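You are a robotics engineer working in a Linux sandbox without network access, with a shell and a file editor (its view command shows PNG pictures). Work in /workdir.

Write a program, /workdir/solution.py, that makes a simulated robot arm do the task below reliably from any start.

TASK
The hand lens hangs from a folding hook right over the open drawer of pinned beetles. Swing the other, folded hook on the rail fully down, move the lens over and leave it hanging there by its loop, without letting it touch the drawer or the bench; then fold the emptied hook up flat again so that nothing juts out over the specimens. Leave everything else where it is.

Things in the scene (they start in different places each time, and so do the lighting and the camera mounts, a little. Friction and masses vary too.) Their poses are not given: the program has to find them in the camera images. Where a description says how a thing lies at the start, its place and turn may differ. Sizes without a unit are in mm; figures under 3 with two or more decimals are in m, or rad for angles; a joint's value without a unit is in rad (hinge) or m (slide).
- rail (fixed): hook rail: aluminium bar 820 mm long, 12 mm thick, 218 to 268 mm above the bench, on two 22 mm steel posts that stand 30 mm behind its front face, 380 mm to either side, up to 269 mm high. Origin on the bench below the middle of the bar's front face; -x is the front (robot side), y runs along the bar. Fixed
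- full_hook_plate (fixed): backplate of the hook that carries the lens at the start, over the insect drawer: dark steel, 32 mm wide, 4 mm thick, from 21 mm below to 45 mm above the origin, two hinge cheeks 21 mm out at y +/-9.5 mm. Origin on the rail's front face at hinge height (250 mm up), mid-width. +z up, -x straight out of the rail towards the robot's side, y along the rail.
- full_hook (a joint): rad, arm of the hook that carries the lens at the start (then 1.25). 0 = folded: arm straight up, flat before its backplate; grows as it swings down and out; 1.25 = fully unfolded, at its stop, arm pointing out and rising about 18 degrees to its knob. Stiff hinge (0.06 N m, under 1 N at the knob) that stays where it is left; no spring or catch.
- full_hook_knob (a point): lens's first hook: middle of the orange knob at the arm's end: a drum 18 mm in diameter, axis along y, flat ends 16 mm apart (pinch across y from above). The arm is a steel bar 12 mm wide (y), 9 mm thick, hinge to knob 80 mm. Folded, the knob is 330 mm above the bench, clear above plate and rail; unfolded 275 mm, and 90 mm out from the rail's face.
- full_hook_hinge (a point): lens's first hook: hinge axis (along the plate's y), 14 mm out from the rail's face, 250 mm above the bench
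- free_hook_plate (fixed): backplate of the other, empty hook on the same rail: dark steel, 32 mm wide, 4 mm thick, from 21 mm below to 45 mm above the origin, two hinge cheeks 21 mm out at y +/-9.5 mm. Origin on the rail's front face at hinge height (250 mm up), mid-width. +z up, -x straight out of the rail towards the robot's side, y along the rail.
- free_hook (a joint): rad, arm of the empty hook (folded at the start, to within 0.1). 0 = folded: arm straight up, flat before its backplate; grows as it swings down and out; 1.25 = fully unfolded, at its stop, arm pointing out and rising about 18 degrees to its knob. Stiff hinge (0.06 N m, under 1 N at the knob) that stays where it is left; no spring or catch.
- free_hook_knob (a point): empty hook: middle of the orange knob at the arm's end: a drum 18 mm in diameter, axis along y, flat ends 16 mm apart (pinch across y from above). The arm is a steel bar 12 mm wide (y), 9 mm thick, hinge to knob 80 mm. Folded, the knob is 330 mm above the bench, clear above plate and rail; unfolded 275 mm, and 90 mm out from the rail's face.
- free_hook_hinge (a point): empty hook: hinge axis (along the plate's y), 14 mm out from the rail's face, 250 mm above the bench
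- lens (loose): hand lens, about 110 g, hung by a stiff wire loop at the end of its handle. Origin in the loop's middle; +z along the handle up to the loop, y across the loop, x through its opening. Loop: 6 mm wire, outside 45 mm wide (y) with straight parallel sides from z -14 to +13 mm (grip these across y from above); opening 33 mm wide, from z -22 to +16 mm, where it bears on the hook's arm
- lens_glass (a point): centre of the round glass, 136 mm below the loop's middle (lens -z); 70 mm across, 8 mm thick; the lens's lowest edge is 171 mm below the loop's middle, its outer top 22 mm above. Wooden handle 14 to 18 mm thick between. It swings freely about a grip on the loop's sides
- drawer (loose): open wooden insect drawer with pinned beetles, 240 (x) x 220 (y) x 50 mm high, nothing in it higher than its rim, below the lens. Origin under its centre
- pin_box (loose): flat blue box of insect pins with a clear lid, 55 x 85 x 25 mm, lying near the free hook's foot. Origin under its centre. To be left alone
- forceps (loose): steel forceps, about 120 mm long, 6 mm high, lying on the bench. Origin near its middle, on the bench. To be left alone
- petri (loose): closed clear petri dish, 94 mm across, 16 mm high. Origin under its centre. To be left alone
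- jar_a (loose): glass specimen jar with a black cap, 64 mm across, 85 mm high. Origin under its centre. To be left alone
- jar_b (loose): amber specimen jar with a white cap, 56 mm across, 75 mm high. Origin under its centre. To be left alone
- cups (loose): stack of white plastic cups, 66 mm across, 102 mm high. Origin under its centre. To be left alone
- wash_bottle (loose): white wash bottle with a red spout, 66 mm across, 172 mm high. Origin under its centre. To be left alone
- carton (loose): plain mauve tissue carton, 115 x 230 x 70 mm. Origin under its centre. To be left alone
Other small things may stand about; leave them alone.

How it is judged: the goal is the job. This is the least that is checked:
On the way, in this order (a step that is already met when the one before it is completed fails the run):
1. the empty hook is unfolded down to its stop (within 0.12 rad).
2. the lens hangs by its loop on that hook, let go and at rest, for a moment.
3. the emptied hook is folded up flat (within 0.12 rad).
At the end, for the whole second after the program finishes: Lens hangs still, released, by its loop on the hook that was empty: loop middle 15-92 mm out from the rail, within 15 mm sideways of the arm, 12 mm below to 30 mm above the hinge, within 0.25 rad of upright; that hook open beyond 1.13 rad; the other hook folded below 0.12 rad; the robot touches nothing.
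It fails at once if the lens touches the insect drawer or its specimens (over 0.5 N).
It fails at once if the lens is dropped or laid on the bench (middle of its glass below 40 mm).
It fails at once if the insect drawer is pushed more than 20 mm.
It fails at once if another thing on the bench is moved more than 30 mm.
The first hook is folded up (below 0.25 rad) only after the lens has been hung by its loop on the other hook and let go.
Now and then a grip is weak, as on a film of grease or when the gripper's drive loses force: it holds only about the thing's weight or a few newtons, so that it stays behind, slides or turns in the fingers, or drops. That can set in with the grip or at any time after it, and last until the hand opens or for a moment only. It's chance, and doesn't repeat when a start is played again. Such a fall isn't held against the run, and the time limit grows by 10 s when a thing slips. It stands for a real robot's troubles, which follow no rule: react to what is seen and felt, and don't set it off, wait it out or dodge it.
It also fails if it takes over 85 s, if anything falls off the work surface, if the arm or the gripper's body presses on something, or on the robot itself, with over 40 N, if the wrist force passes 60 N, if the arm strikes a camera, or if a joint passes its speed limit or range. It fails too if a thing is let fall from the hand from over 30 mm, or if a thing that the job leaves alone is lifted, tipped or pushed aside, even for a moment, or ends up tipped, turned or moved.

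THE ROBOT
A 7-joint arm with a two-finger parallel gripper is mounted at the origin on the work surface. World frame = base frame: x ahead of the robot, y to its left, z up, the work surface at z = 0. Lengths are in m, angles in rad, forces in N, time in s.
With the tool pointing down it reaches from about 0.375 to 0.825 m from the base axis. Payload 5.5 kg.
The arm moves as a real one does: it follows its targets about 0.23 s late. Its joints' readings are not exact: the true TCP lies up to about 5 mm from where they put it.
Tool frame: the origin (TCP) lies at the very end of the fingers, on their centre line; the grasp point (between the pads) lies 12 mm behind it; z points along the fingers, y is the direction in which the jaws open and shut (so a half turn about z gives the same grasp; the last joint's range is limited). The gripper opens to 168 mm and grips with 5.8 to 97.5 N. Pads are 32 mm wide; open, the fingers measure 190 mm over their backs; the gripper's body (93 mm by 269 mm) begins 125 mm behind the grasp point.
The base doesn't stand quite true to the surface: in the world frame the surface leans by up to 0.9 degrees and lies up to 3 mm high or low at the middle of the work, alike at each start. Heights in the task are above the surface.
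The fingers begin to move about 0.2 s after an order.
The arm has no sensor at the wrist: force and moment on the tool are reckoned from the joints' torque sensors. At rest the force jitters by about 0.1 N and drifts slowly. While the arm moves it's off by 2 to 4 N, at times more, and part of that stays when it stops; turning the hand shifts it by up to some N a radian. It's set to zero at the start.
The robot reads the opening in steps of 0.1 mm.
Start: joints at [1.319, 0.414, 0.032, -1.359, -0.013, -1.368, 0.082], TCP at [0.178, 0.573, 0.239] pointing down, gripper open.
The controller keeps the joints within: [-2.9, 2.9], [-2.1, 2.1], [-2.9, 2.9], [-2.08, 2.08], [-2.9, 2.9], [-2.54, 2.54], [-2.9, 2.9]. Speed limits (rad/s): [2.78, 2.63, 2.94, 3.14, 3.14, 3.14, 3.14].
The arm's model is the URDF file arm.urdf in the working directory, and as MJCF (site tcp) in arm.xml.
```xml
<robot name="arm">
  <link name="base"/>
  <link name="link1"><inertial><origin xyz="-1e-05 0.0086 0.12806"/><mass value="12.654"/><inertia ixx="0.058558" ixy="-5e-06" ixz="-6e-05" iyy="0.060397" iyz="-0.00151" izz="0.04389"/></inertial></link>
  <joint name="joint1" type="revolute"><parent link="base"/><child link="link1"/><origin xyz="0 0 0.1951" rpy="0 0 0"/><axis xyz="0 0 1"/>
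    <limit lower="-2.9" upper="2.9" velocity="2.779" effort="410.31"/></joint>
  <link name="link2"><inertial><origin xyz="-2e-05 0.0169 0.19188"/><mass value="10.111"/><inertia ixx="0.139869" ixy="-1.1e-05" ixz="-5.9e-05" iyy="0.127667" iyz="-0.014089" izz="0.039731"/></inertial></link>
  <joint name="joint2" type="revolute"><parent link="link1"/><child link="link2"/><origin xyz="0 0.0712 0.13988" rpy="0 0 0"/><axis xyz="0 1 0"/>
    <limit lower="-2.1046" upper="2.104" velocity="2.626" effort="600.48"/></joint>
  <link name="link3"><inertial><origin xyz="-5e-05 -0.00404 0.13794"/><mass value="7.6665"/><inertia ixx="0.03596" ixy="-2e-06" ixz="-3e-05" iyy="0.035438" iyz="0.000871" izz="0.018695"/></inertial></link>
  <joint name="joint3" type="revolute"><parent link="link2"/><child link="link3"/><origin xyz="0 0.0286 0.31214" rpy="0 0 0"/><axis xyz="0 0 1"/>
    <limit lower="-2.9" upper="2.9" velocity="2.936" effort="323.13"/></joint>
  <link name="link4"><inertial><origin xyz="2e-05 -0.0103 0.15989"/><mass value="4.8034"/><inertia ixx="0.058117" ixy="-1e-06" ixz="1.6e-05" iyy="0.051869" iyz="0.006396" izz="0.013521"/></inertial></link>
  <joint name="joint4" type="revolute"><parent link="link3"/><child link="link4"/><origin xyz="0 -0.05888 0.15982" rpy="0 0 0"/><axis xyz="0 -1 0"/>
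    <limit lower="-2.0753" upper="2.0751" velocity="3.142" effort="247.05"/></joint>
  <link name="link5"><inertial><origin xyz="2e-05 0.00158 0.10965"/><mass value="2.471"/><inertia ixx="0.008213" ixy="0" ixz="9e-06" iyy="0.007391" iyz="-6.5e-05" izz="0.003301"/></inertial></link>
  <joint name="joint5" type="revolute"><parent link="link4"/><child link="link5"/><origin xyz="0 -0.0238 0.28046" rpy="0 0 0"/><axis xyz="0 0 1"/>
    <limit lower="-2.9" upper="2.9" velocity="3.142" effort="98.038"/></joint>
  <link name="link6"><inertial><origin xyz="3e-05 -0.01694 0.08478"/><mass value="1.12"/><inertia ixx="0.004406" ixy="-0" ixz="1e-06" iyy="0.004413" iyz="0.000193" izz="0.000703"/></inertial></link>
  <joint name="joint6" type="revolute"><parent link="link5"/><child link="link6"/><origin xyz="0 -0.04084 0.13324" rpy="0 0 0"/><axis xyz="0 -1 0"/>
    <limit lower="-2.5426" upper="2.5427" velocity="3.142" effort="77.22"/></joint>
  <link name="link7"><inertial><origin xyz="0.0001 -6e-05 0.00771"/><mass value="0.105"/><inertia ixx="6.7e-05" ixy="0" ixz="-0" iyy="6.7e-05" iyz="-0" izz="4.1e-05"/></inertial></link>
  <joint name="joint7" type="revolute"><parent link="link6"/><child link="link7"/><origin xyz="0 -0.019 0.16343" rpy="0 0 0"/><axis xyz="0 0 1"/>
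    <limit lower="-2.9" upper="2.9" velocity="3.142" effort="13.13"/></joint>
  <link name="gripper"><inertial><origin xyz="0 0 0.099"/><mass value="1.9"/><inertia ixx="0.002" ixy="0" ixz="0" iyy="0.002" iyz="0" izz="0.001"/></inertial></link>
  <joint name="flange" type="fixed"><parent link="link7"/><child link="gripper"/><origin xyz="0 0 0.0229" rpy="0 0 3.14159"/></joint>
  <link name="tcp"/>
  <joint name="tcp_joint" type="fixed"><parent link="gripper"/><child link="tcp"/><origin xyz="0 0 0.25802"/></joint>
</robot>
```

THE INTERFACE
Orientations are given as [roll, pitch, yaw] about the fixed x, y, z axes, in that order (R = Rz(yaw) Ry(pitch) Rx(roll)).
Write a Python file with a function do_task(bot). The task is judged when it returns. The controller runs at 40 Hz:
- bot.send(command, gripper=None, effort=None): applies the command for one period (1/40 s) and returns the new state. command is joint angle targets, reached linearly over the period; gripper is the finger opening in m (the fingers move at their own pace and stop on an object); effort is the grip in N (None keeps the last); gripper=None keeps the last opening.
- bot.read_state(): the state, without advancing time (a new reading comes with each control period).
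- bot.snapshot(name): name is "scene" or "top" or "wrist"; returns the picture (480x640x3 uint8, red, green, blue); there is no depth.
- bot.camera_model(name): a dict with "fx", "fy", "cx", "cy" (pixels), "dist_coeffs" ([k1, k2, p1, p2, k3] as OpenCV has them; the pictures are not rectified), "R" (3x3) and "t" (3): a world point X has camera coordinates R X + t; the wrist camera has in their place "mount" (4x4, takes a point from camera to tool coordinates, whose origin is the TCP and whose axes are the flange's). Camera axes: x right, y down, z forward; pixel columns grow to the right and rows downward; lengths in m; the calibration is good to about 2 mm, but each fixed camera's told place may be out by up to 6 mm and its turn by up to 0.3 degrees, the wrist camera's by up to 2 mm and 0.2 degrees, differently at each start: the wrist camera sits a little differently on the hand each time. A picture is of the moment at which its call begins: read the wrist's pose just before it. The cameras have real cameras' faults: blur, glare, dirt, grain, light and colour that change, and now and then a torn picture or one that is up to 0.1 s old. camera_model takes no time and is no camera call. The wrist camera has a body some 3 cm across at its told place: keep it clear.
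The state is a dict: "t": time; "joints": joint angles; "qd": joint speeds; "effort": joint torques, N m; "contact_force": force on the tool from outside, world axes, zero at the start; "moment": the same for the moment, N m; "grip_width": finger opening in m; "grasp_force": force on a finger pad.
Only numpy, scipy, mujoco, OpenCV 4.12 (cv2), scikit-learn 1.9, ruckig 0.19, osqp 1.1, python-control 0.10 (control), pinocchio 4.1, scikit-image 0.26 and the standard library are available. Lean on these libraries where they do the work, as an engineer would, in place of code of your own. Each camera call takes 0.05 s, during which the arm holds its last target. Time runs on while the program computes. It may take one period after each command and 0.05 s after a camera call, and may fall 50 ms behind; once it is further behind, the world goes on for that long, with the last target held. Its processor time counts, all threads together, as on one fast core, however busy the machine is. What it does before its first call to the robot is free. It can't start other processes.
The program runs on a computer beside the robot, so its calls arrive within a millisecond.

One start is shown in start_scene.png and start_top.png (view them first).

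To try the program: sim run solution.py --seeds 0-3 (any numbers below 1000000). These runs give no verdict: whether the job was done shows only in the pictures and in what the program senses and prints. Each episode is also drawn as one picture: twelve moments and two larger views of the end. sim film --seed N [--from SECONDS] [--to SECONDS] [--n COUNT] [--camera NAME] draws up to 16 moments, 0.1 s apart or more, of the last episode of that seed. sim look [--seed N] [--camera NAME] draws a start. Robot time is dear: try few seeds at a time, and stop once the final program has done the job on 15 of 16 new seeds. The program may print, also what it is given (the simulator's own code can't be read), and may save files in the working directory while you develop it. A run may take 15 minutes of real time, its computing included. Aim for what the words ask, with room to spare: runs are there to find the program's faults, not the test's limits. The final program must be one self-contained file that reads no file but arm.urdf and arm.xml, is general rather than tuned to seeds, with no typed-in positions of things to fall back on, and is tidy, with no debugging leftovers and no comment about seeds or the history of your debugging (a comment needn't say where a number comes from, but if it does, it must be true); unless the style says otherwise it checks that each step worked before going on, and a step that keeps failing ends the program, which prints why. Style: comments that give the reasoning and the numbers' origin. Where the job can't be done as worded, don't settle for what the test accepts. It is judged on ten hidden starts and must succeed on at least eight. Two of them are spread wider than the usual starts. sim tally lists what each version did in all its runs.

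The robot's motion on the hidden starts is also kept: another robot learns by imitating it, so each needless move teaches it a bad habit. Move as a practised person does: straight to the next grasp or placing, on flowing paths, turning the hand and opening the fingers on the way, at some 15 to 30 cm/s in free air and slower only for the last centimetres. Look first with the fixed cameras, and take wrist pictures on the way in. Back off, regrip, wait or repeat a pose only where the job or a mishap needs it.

View /workdir/start_scene.png

View /workdir/start_top.png

```bash
cd /workdir; ls -la; cat arm.xml; sim --help; nproc; python -V
```

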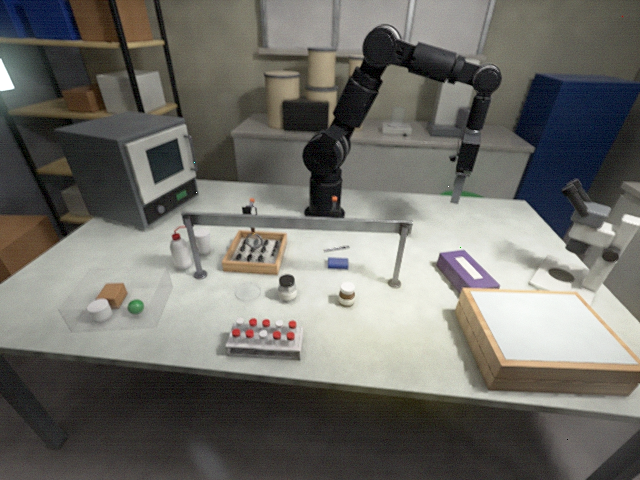

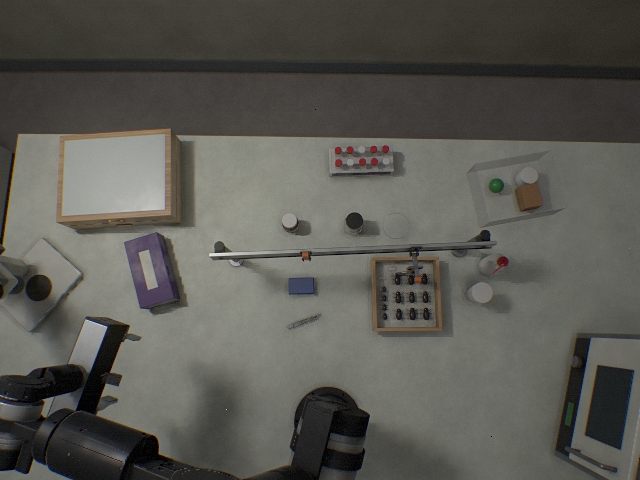

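```text
total 952
drwxr-xr-x  3 agent agent   4096 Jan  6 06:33 .
drwxr-xr-x 23 root  root    4096 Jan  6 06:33 ..
-rw-r--r--  1 agent agent   3487 Jan  1  1970 arm.urdf
-rw-r--r--  1 agent agent   2422 Jan  1  1970 arm.xml
drwxr-xr-x  2 agent agent   4096 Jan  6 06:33 pics
-rw-r--r--  1 agent agent 538110 Jan  1  1970 start_scene.png
-rw-r--r--  1 agent agent 410143 Jan  1  1970 start_top.png
<mujoco model="arm">
  <compiler angle="radian" eulerseq="XYZ"/>
  <worldbody>
    <body name="link1" pos="0 0 0.1951" euler="0 0 0">
      <joint name="joint1" axis="0 0 1" range="-2.9 2.9" armature="19.9"/>
      <inertial pos="-1e-05 0.0086 0.12806" mass="12.654" fullinertia="0.058558 0.060397 0.04389 -5e-06 -6e-05 -0.00151"/>
      <body name="link2" pos="0 0.0712 0.13988" euler="0 0 0">
        <joint name="joint2" axis="0 1 0" range="-2.1046 2.104" armature="34.1"/>
        <inertial pos="-2e-05 0.0169 0.19188" mass="10.111" fullinertia="0.139869 0.127667 0.039731 -1.1e-05 -5.9e-05 -0.014089"/>
        <body name="link3" pos="0 0.0286 0.31214" euler="0 0 0">
          <joint name="joint3" axis="0 0 1" range="-2.9 2.9" armature="11.5"/>
          <inertial pos="-5e-05 -0.00404 0.13794" mass="7.6665" fullinertia="0.03596 0.035438 0.018695 -2e-06 -3e-05 0.000871"/>
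          <body name="link4" pos="0 -0.05888 0.15982" euler="0 0 0">
            <joint name="joint4" axis="0 -1 0" range="-2.0753 2.0751" armature="6.62"/>
            <inertial pos="2e-05 -0.0103 0.15989" mass="4.8034" fullinertia="0.058117 0.051869 0.013521 -1e-06 1.6e-05 0.006396"/>
            <body name="link5" pos="0 -0.0238 0.28046" euler="0 0 0">
              <joint name="joint5" axis="0 0 1" range="-2.9 2.9" armature="0.701"/>
              <inertial pos="2e-05 0.00158 0.10965" mass="2.471" fullinertia="0.008213 0.007391 0.003301 0 9e-06 -6.5e-05"/>
              <body name="link6" pos="0 -0.04084 0.13324" euler="0 0 0">
                <joint name="joint6" axis="0 -1 0" range="-2.5426 2.5427" armature="0.467"/>
                <inertial pos="3e-05 -0.01694 0.08478" mass="1.12" fullinertia="0.004406 0.004413 0.000703 -0 1e-06 0.000193"/>
                <body name="link7" pos="0 -0.019 0.16343" euler="0 0 0">
                  <joint name="joint7" axis="0 0 1" range="-2.9 2.9" armature="0.0969"/>
                  <inertial pos="0.0001 -6e-05 0.00771" mass="0.105" fullinertia="6.7e-05 6.7e-05 4.1e-05 0 -0 -0"/>
                  <body name="gripper" pos="0 0 0.0229" euler="0 0 3.14159">
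                    <inertial pos="0 0 0.099" mass="1.9" diaginertia="0.002 0.002 0.001"/>
                    <site name="tcp" pos="0 0 0.25802"/>
                  </body>
                </body>
              </body>
            </body>
          </body>
        </body>
      </body>
    </body>
  </worldbody>
</mujoco>usage: sim [-h] {run,look,film,tally} ...

positional arguments:
  {run,look,film,tally}

options:
  -h, --help            show this help message and exit
4
Python 3.13.15
```

```bash
cd /workdir; for c in run look film tally; do sim $c --help; done; ls pics; python -c "
import cv2
a=cv2.imread('start_scene.png')[170:310,160:430];b=cv2.imread('start_top.png')[200:340,200:510]
cv2.imwrite('/tmp/a.png',cv2.resize(a,None,fx=4,fy=4,interpolation=cv2.INTER_CUBIC));cv2.imwrite('/tmp/b.png',cv2.resize(b,None,fx=4,fy=4,interpolation=cv2.INTER_CUBIC))"
```

View /tmp/a.png

View /tmp/b.png

```text
usage: sim run [-h] [--seeds SEEDS] [--film] program

positional arguments:
  program

options:
  -h, --help     show this help message and exit
  --seeds SEEDS
  --film
usage: sim look [-h] [--seed SEED] [--camera CAMERA]

options:
  -h, --help       show this help message and exit
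  --seed SEED
  --camera CAMERA
usage: sim film [-h] [--seed SEED] [--from START] [--to STOP] [--n N]
                [--camera CAMERA]

options:
  -h, --help       show this help message and exit
  --seed SEED
  --from START
  --to STOP
  --n N
  --camera CAMERA
usage: sim tally [-h] [program]

positional arguments:
  program

options:
  -h, --help  show this help message and exit
```

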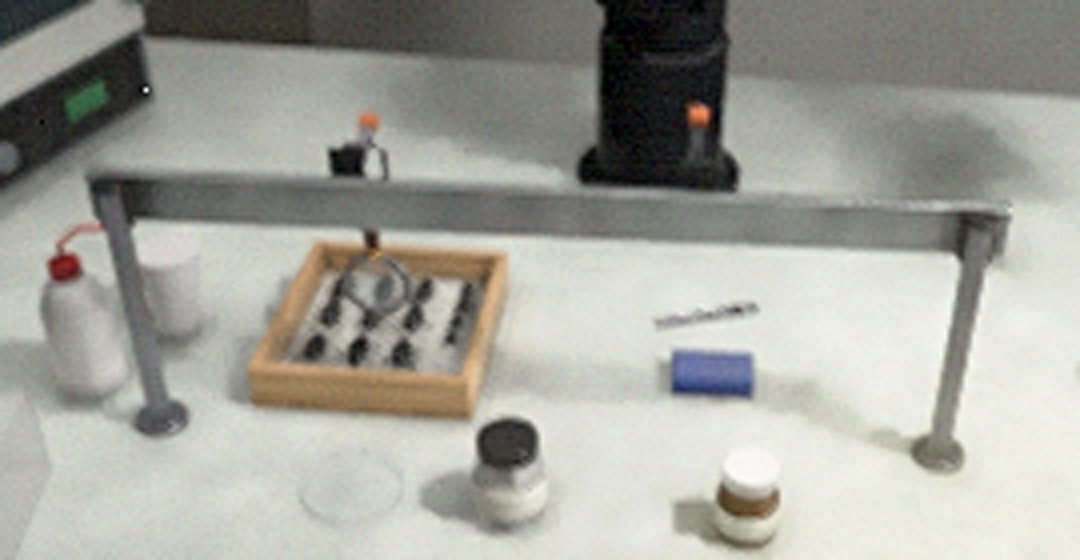

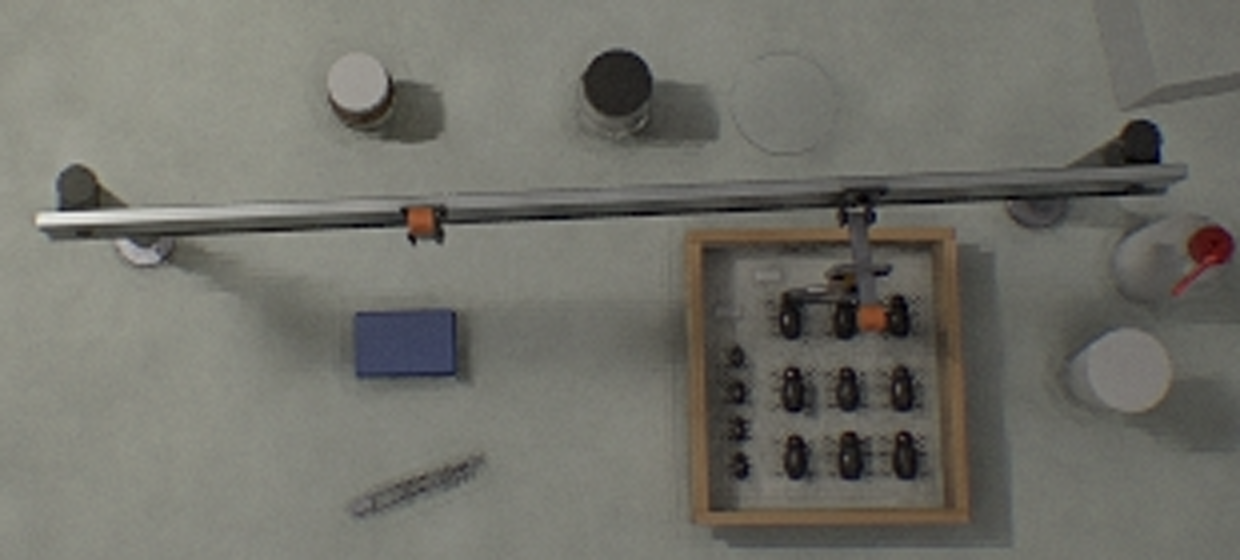

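```bash
cd /workdir; mkdir -p data; cat > probe.py <<'E'
import pickle,time,numpy as np
def do_task(bot):
    d={'s':bot.read_state()}
    for n in ('scene','top','wrist'):
        d[n]=[bot.snapshot(n) for _ in range(2)]; d[n+'_m']=bot.camera_model(n)
    f='data/p_%d.pkl'%(time.time()*1000)
    pickle.dump(d,open(f,'wb')); print(f)
    np.set_printoptions(precision=4,suppress=True)
    print(d['s'])
    for n in ('scene','top','wrist'): print(n,d[n+'_m'])
E
time sim run probe.py --seeds 0-1; ls pics data
```

```text
seed 0: ran (1.6 s)
  peaks (forces smoothed over 0.04 s; joint_speed as a share of its limit): {'wrist_N': 0.02, 'joint_speed': 0.0}
  printed:
    data/p_1799217275122.pkl
    {'t': 0.0, 'joints': array([ 1.3195,  0.4145,  0.0322, -1.3597, -0.0131, -1.3685,  0.0815]), 'qd': array([-0.0007, -0.0004, -0.0008,  0.0002,  0.0004,  0.001 , -0.0001]), 'effort': array([ -0.4367, -69.3508,  -3.6203,  29.1657,  -2.1872,   0.0553,
             0.0191]), 'contact_force': array([0., 0., 0.]), 'moment': array([-0.004 , -0.0026, -0.006 ]), 'grasp_force': 0.0, 'grip_width': 0.16766899999999998}
    scene {'fx': 329.51111111111106, 'fy': 329.51111111111106, 'cx': 319.5, 'cy': 239.5, 'dist_coeffs': array([-0.0091,  0.0116,  0.    ,  0.    ,  0.    ]), 'R': array([[-0.0729,  0.9973, -0.0009],
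           [ 0.5364,  0.0385, -0.8431],
           [-0.8408, -0.062 , -0.5377]]), 't': array([ 0.0071, -0.1177,  1.7422])}
    top {'fx': 463.1133333333333, 'fy': 462.9133333333333, 'cx': 319.70666666666665, 'cy': 245.05999999999997, 'dist_coeffs': array([-0.0074, -0.0532, -0.0006,  0.    ,  0.0362]), 'R': array([[-0.0073, -0.9999,  0.0093],
           [-0.9879,  0.0058, -0.1547],
           [ 0.1546, -0.0103, -0.9879]]), 't': array([0.0176, 0.5655, 1.5048])}
    wrist {'fx': 430.81333333333333, 'fy': 431.4266666666666, 'cx': 319.5, 'cy': 239.5, 'dist_coeffs': array([-0.0606,  0.06  ,  0.    ,  0.    ,  0.    ]), 'mount': array([[-0.0001, -0.976 , -0.2176,  0.0771],
           [ 1.    , -0.0002,  0.0002,  0.0067],
           [-0.0002, -0.2176,  0.976 , -0.2379],
           [ 0.    ,  0.    ,  0.    ,  1.    ]])}
seed 1: ran (1.6 s)
  peaks (forces smoothed over 0.04 s; joint_speed as a share of its limit): {'wrist_N': 0.02, 'joint_speed': 0.0}
  printed:
    data/p_1799217275048.pkl
    {'t': 0.0, 'joints': array([ 1.3195,  0.4146,  0.0322, -1.3598, -0.0131, -1.3684,  0.0815]), 'qd': array([-0.0006, -0.0001,  0.0005,  0.0008,  0.0005,  0.0004,  0.0001]), 'effort': array([ -0.434 , -69.3301,  -3.6103,  29.1903,  -2.1688,   0.0633,
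             0.0187]), 'contact_force': array([0., 0., 0.]), 'moment': array([ 0.006 , -0.0137,  0.004 ]), 'grasp_force': 0.0, 'grip_width': 0.16766899999999998}
    scene {'fx': 329.51111111111106, 'fy': 329.51111111111106, 'cx': 319.5, 'cy': 239.5, 'dist_coeffs': array([-0.0091,  0.0116,  0.    ,  0.    ,  0.    ]), 'R': array([[-0.0442,  0.999 ,  0.0005],
           [ 0.5192,  0.0234, -0.8543],
           [-0.8535, -0.0375, -0.5198]]), 't': array([-0.0163, -0.114 ,  1.7254])}
    top {'fx': 463.1133333333333, 'fy': 462.9133333333333, 'cx': 319.70666666666665, 'cy': 245.05999999999997, 'dist_coeffs': array([-0.0074, -0.0532, -0.0006,  0.    ,  0.0362]), 'R': array([[-0.0199, -0.9998,  0.0034],
           [-0.9867,  0.0191, -0.1616],
           [ 0.1615, -0.0065, -0.9868]]), 't': array([0.0414, 0.5616, 1.5244])}
    wrist {'fx': 430.81333333333333, 'fy': 431.4266666666666, 'cx': 319.5, 'cy': 239.5, 'dist_coeffs': array([-0.0606,  0.06  ,  0.    ,  0.    ,  0.    ]), 'mount': array([[-0.0001, -0.976 , -0.2176,  0.0771],
           [ 1.    , -0.0002,  0.0002,  0.0067],
           [-0.0002, -0.2176,  0.976 , -0.2379],
           [ 0.    ,  0.    ,  0.    ,  1.    ]])}
2 run
data:
p_1799217275048.pkl
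p_1799217275122.pkl

pics:

real	0m22.660s
user	0m0.039s
sys	0m0.019s
```

```bash
cd /workdir; sim run probe.py --seeds 2-13 | grep -E "seed|data/"; cat > /tmp/m.py <<'E'
import pickle,glob,cv2,numpy as np
fs=sorted(glob.glob('data/p_*.pkl'))
for n,(a,b,c,d) in (('top',(150,380,150,560)),('scene',(150,330,130,500))):
    ims=[pickle.load(open(f,'rb'))[n][0][a:b,c:d,::-1] for f in fs]
    ims+= [ims[0]*0]*(15-len(ims))
    cv2.imwrite('/tmp/%s.png'%n,cv2.resize(np.vstack([np.hstack(ims[i:i+3]) for i in range(0,15,3)]),None,fx=1.4,fy=1.4))
cv2.imwrite('/tmp/w.png',pickle.load(open(fs[0],'rb'))['wrist'][0][...,::-1])
E
python /tmp/m.py; ls pics
```

View /tmp/top.png

View /tmp/scene.png

View /tmp/w.png

```text
seed 2: ran (1.65 s, 0.05 s of it while the program computed)
    data/p_1799217331385.pkl
seed 3: ran (1.65 s, 0.05 s of it while the program computed)
    data/p_1799217331837.pkl
seed 4: ran (1.6 s)
    data/p_1799217336603.pkl
seed 5: ran (1.67 s, 0.07 s of it while the program computed)
    data/p_1799217332980.pkl
seed 6: ran (1.7 s, 0.1 s of it while the program computed)
    data/p_1799217368032.pkl
seed 7: ran (1.6 s)
    data/p_1799217367781.pkl
seed 8: ran (1.6 s)
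    data/p_1799217366907.pkl
seed 9: ran (1.67 s, 0.07 s of it while the program computed)
    data/p_1799217367130.pkl
seed 10: ran (1.6 s)
    data/p_1799217392888.pkl
seed 11: ran (1.6 s)
    data/p_1799217394859.pkl
seed 12: ran (1.79 s, 0.19 s of it while the program computed)
    data/p_1799217389750.pkl
seed 13: ran (1.6 s)
    data/p_1799217391442.pkl
```

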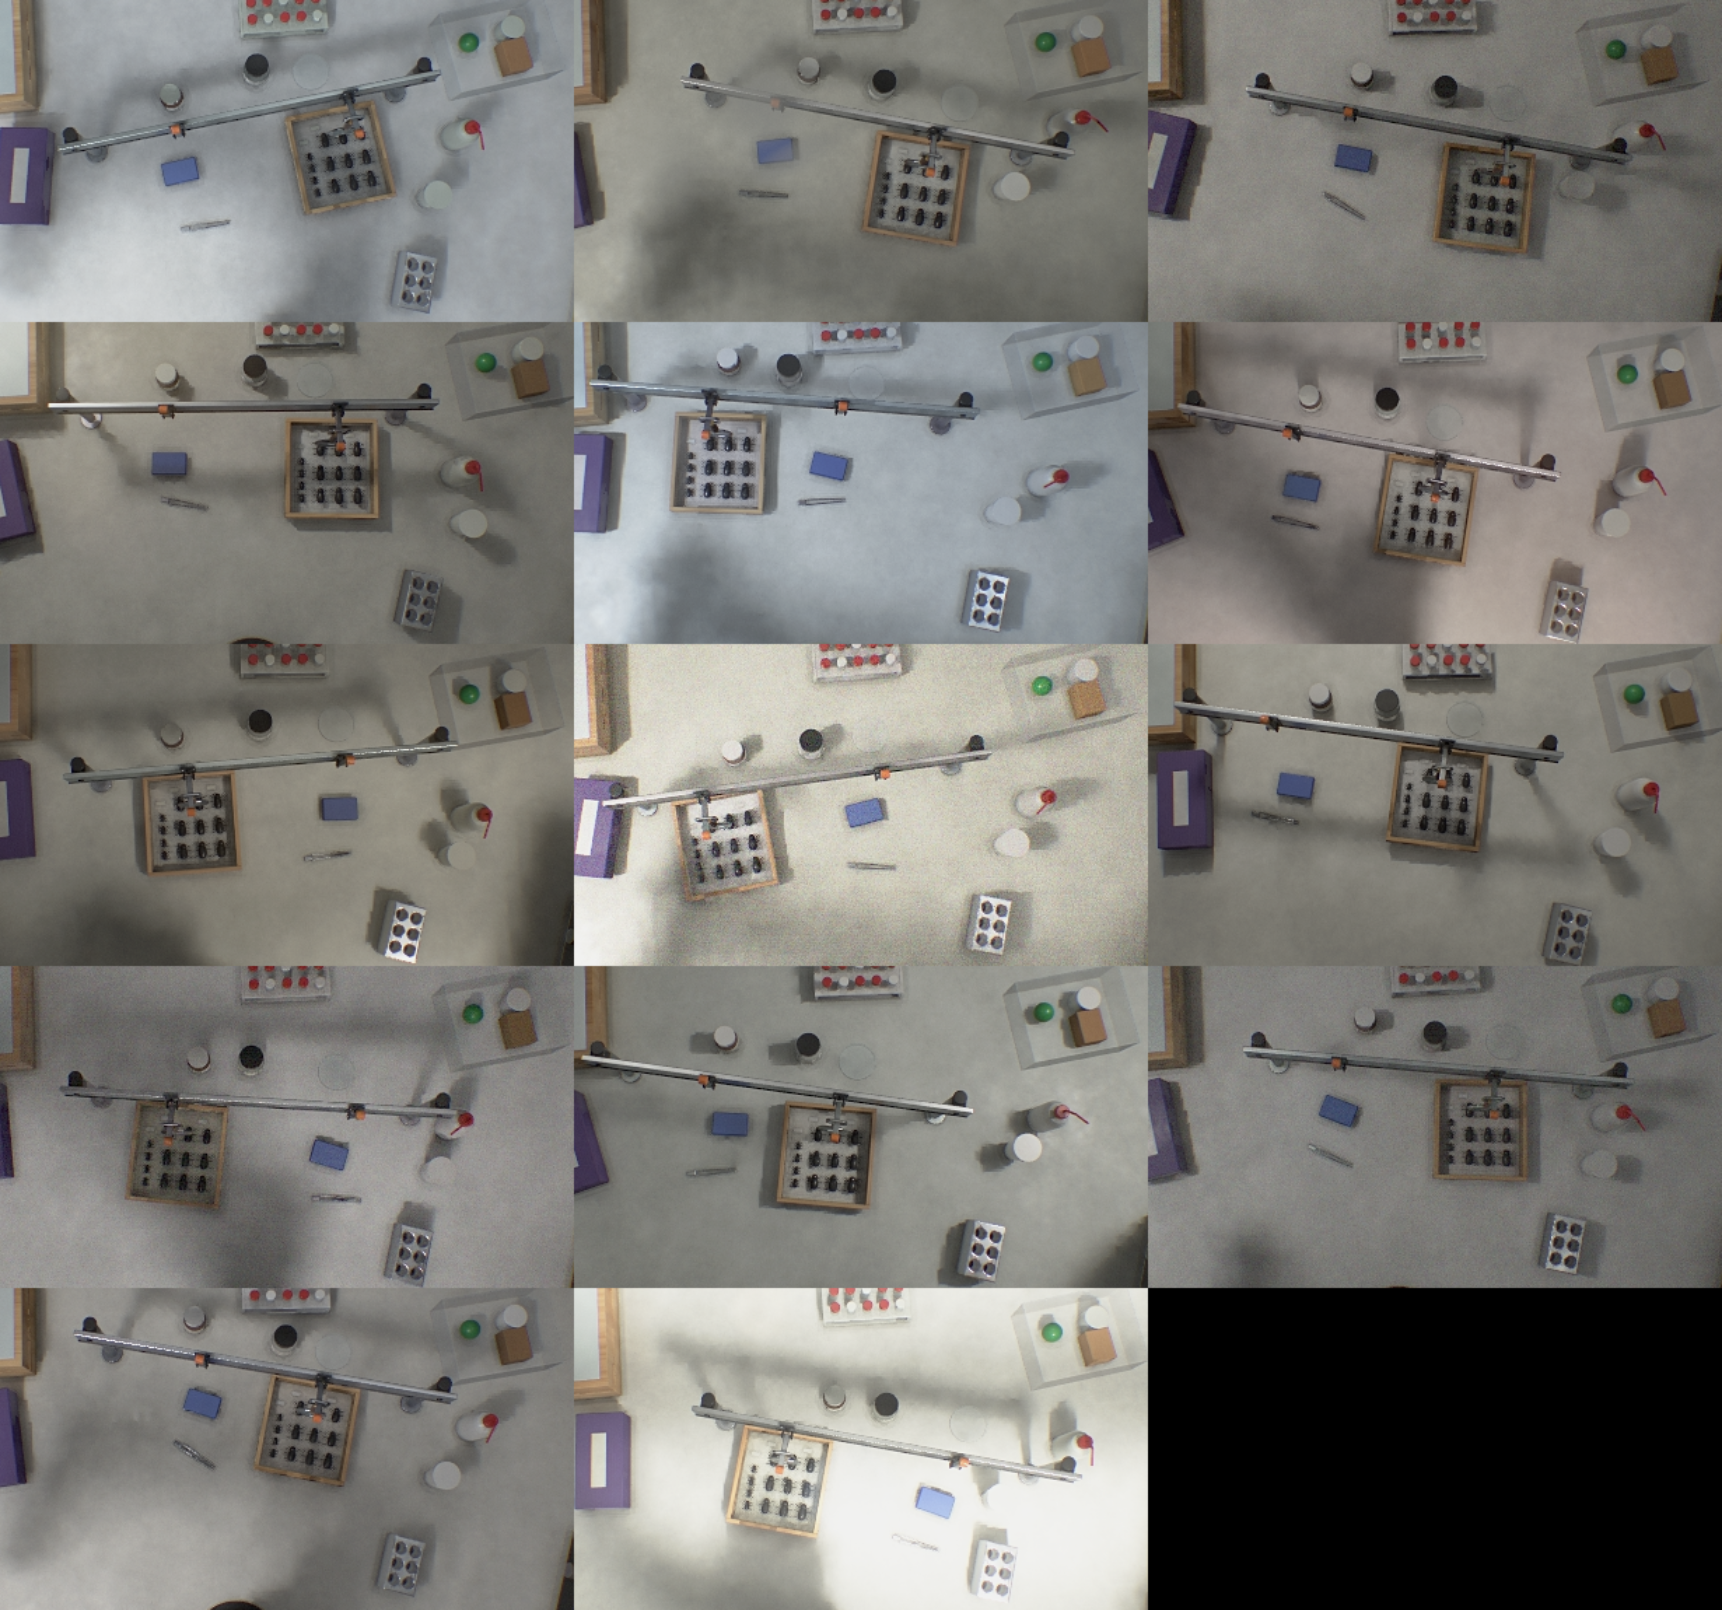

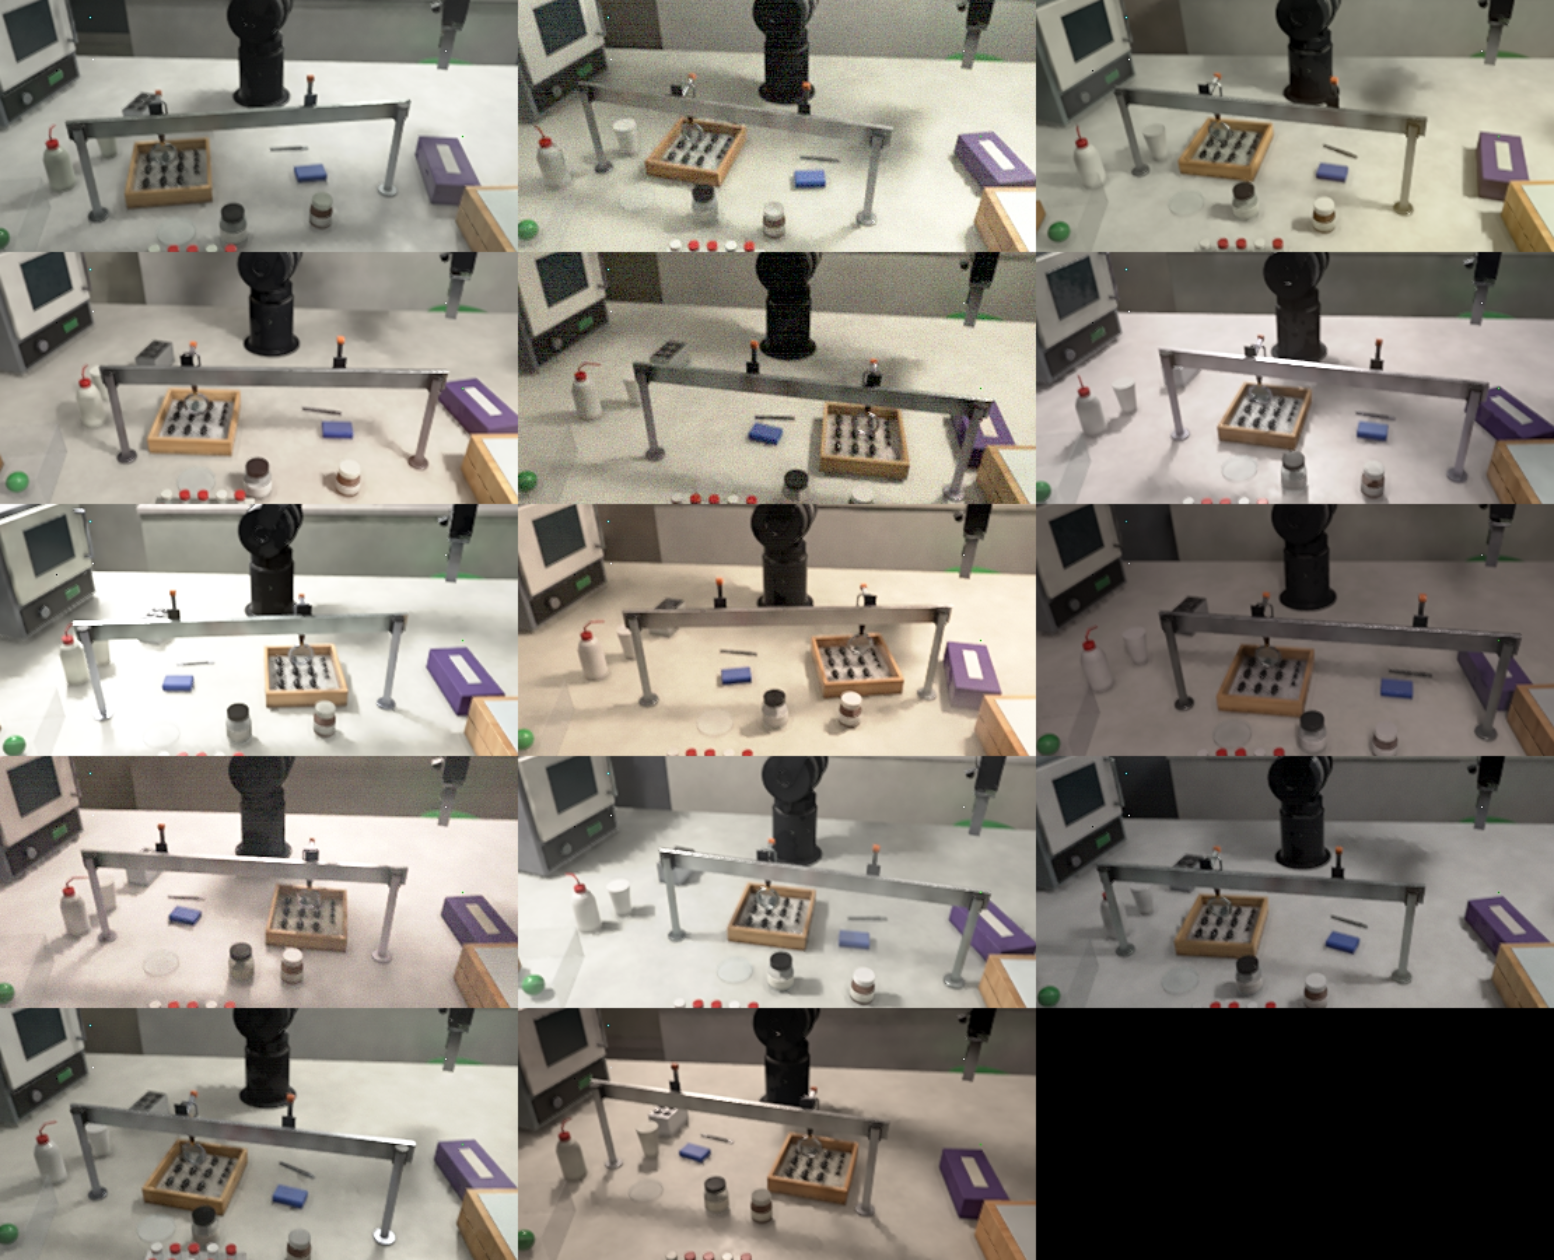

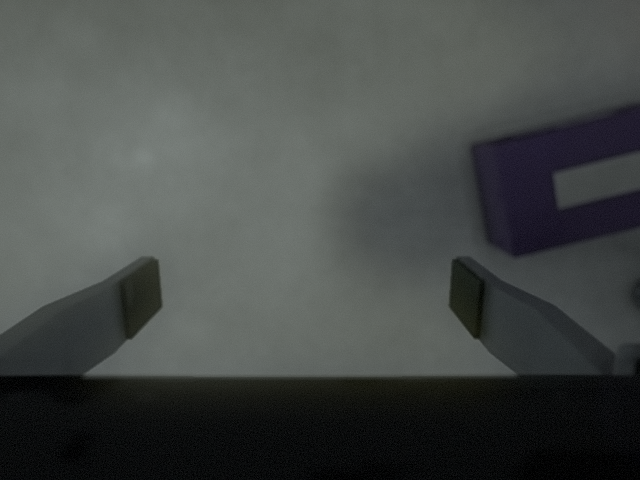

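```bash
cd /workdir; cat > /tmp/fx.py <<'E'
import pickle,glob,cv2,numpy as np,time
def proj(m,X):
    c=X@m['R'].T+m['t']; x=c[...,0]/c[...,2]; y=c[...,1]/c[...,2]
    k1,k2,p1,p2,k3=m['dist_coeffs']; r=x*x+y*y; g=1+r*(k1+r*(k2+r*k3))
    return np.stack([m['fx']*(x*g+2*p1*x*y+p2*(r+2*x*x))+m['cx'],m['fy']*(y*g+p1*(r+2*y*y)+2*p2*x*y)+m['cy']],-1)
def orange(im):
    f=im.astype(np.float32)
    mid=np.median(f[160:340:4,160:480:4].reshape(-1,3),0); f*=mid.mean()/mid
    r,g,b=cv2.split(f)
    return np.minimum(r-g,2.5*(g-b)+0)/ (mid.mean()*0.5+0.5*r)
def spot(o,s):
    o=cv2.GaussianBlur(o,(0,0),s*.5)
    return o
fs=sorted(glob.glob('data/p_*.pkl'))
out=[]
for f in fs:
    d=pickle.load(open(f,'rb')); row=[]
    for n,(a,b,c,e) in (('top',(170,330,180,500)),('scene',(150,310,160,480))):
        o=cv2.GaussianBlur(orange(np.mean(d[n],0)),(0,0),1)
        row.append(np.clip(o[a:b,c:e]*500,0,255).astype(np.uint8))
    out.append(np.hstack(row))
cv2.imwrite('/tmp/o.png',cv2.resize(np.vstack([np.hstack(out[i:i+2]) for i in range(0,14,2)]),None,fx=1.3,fy=1.3))
E
python /tmp/fx.py
```

View /tmp/o.png

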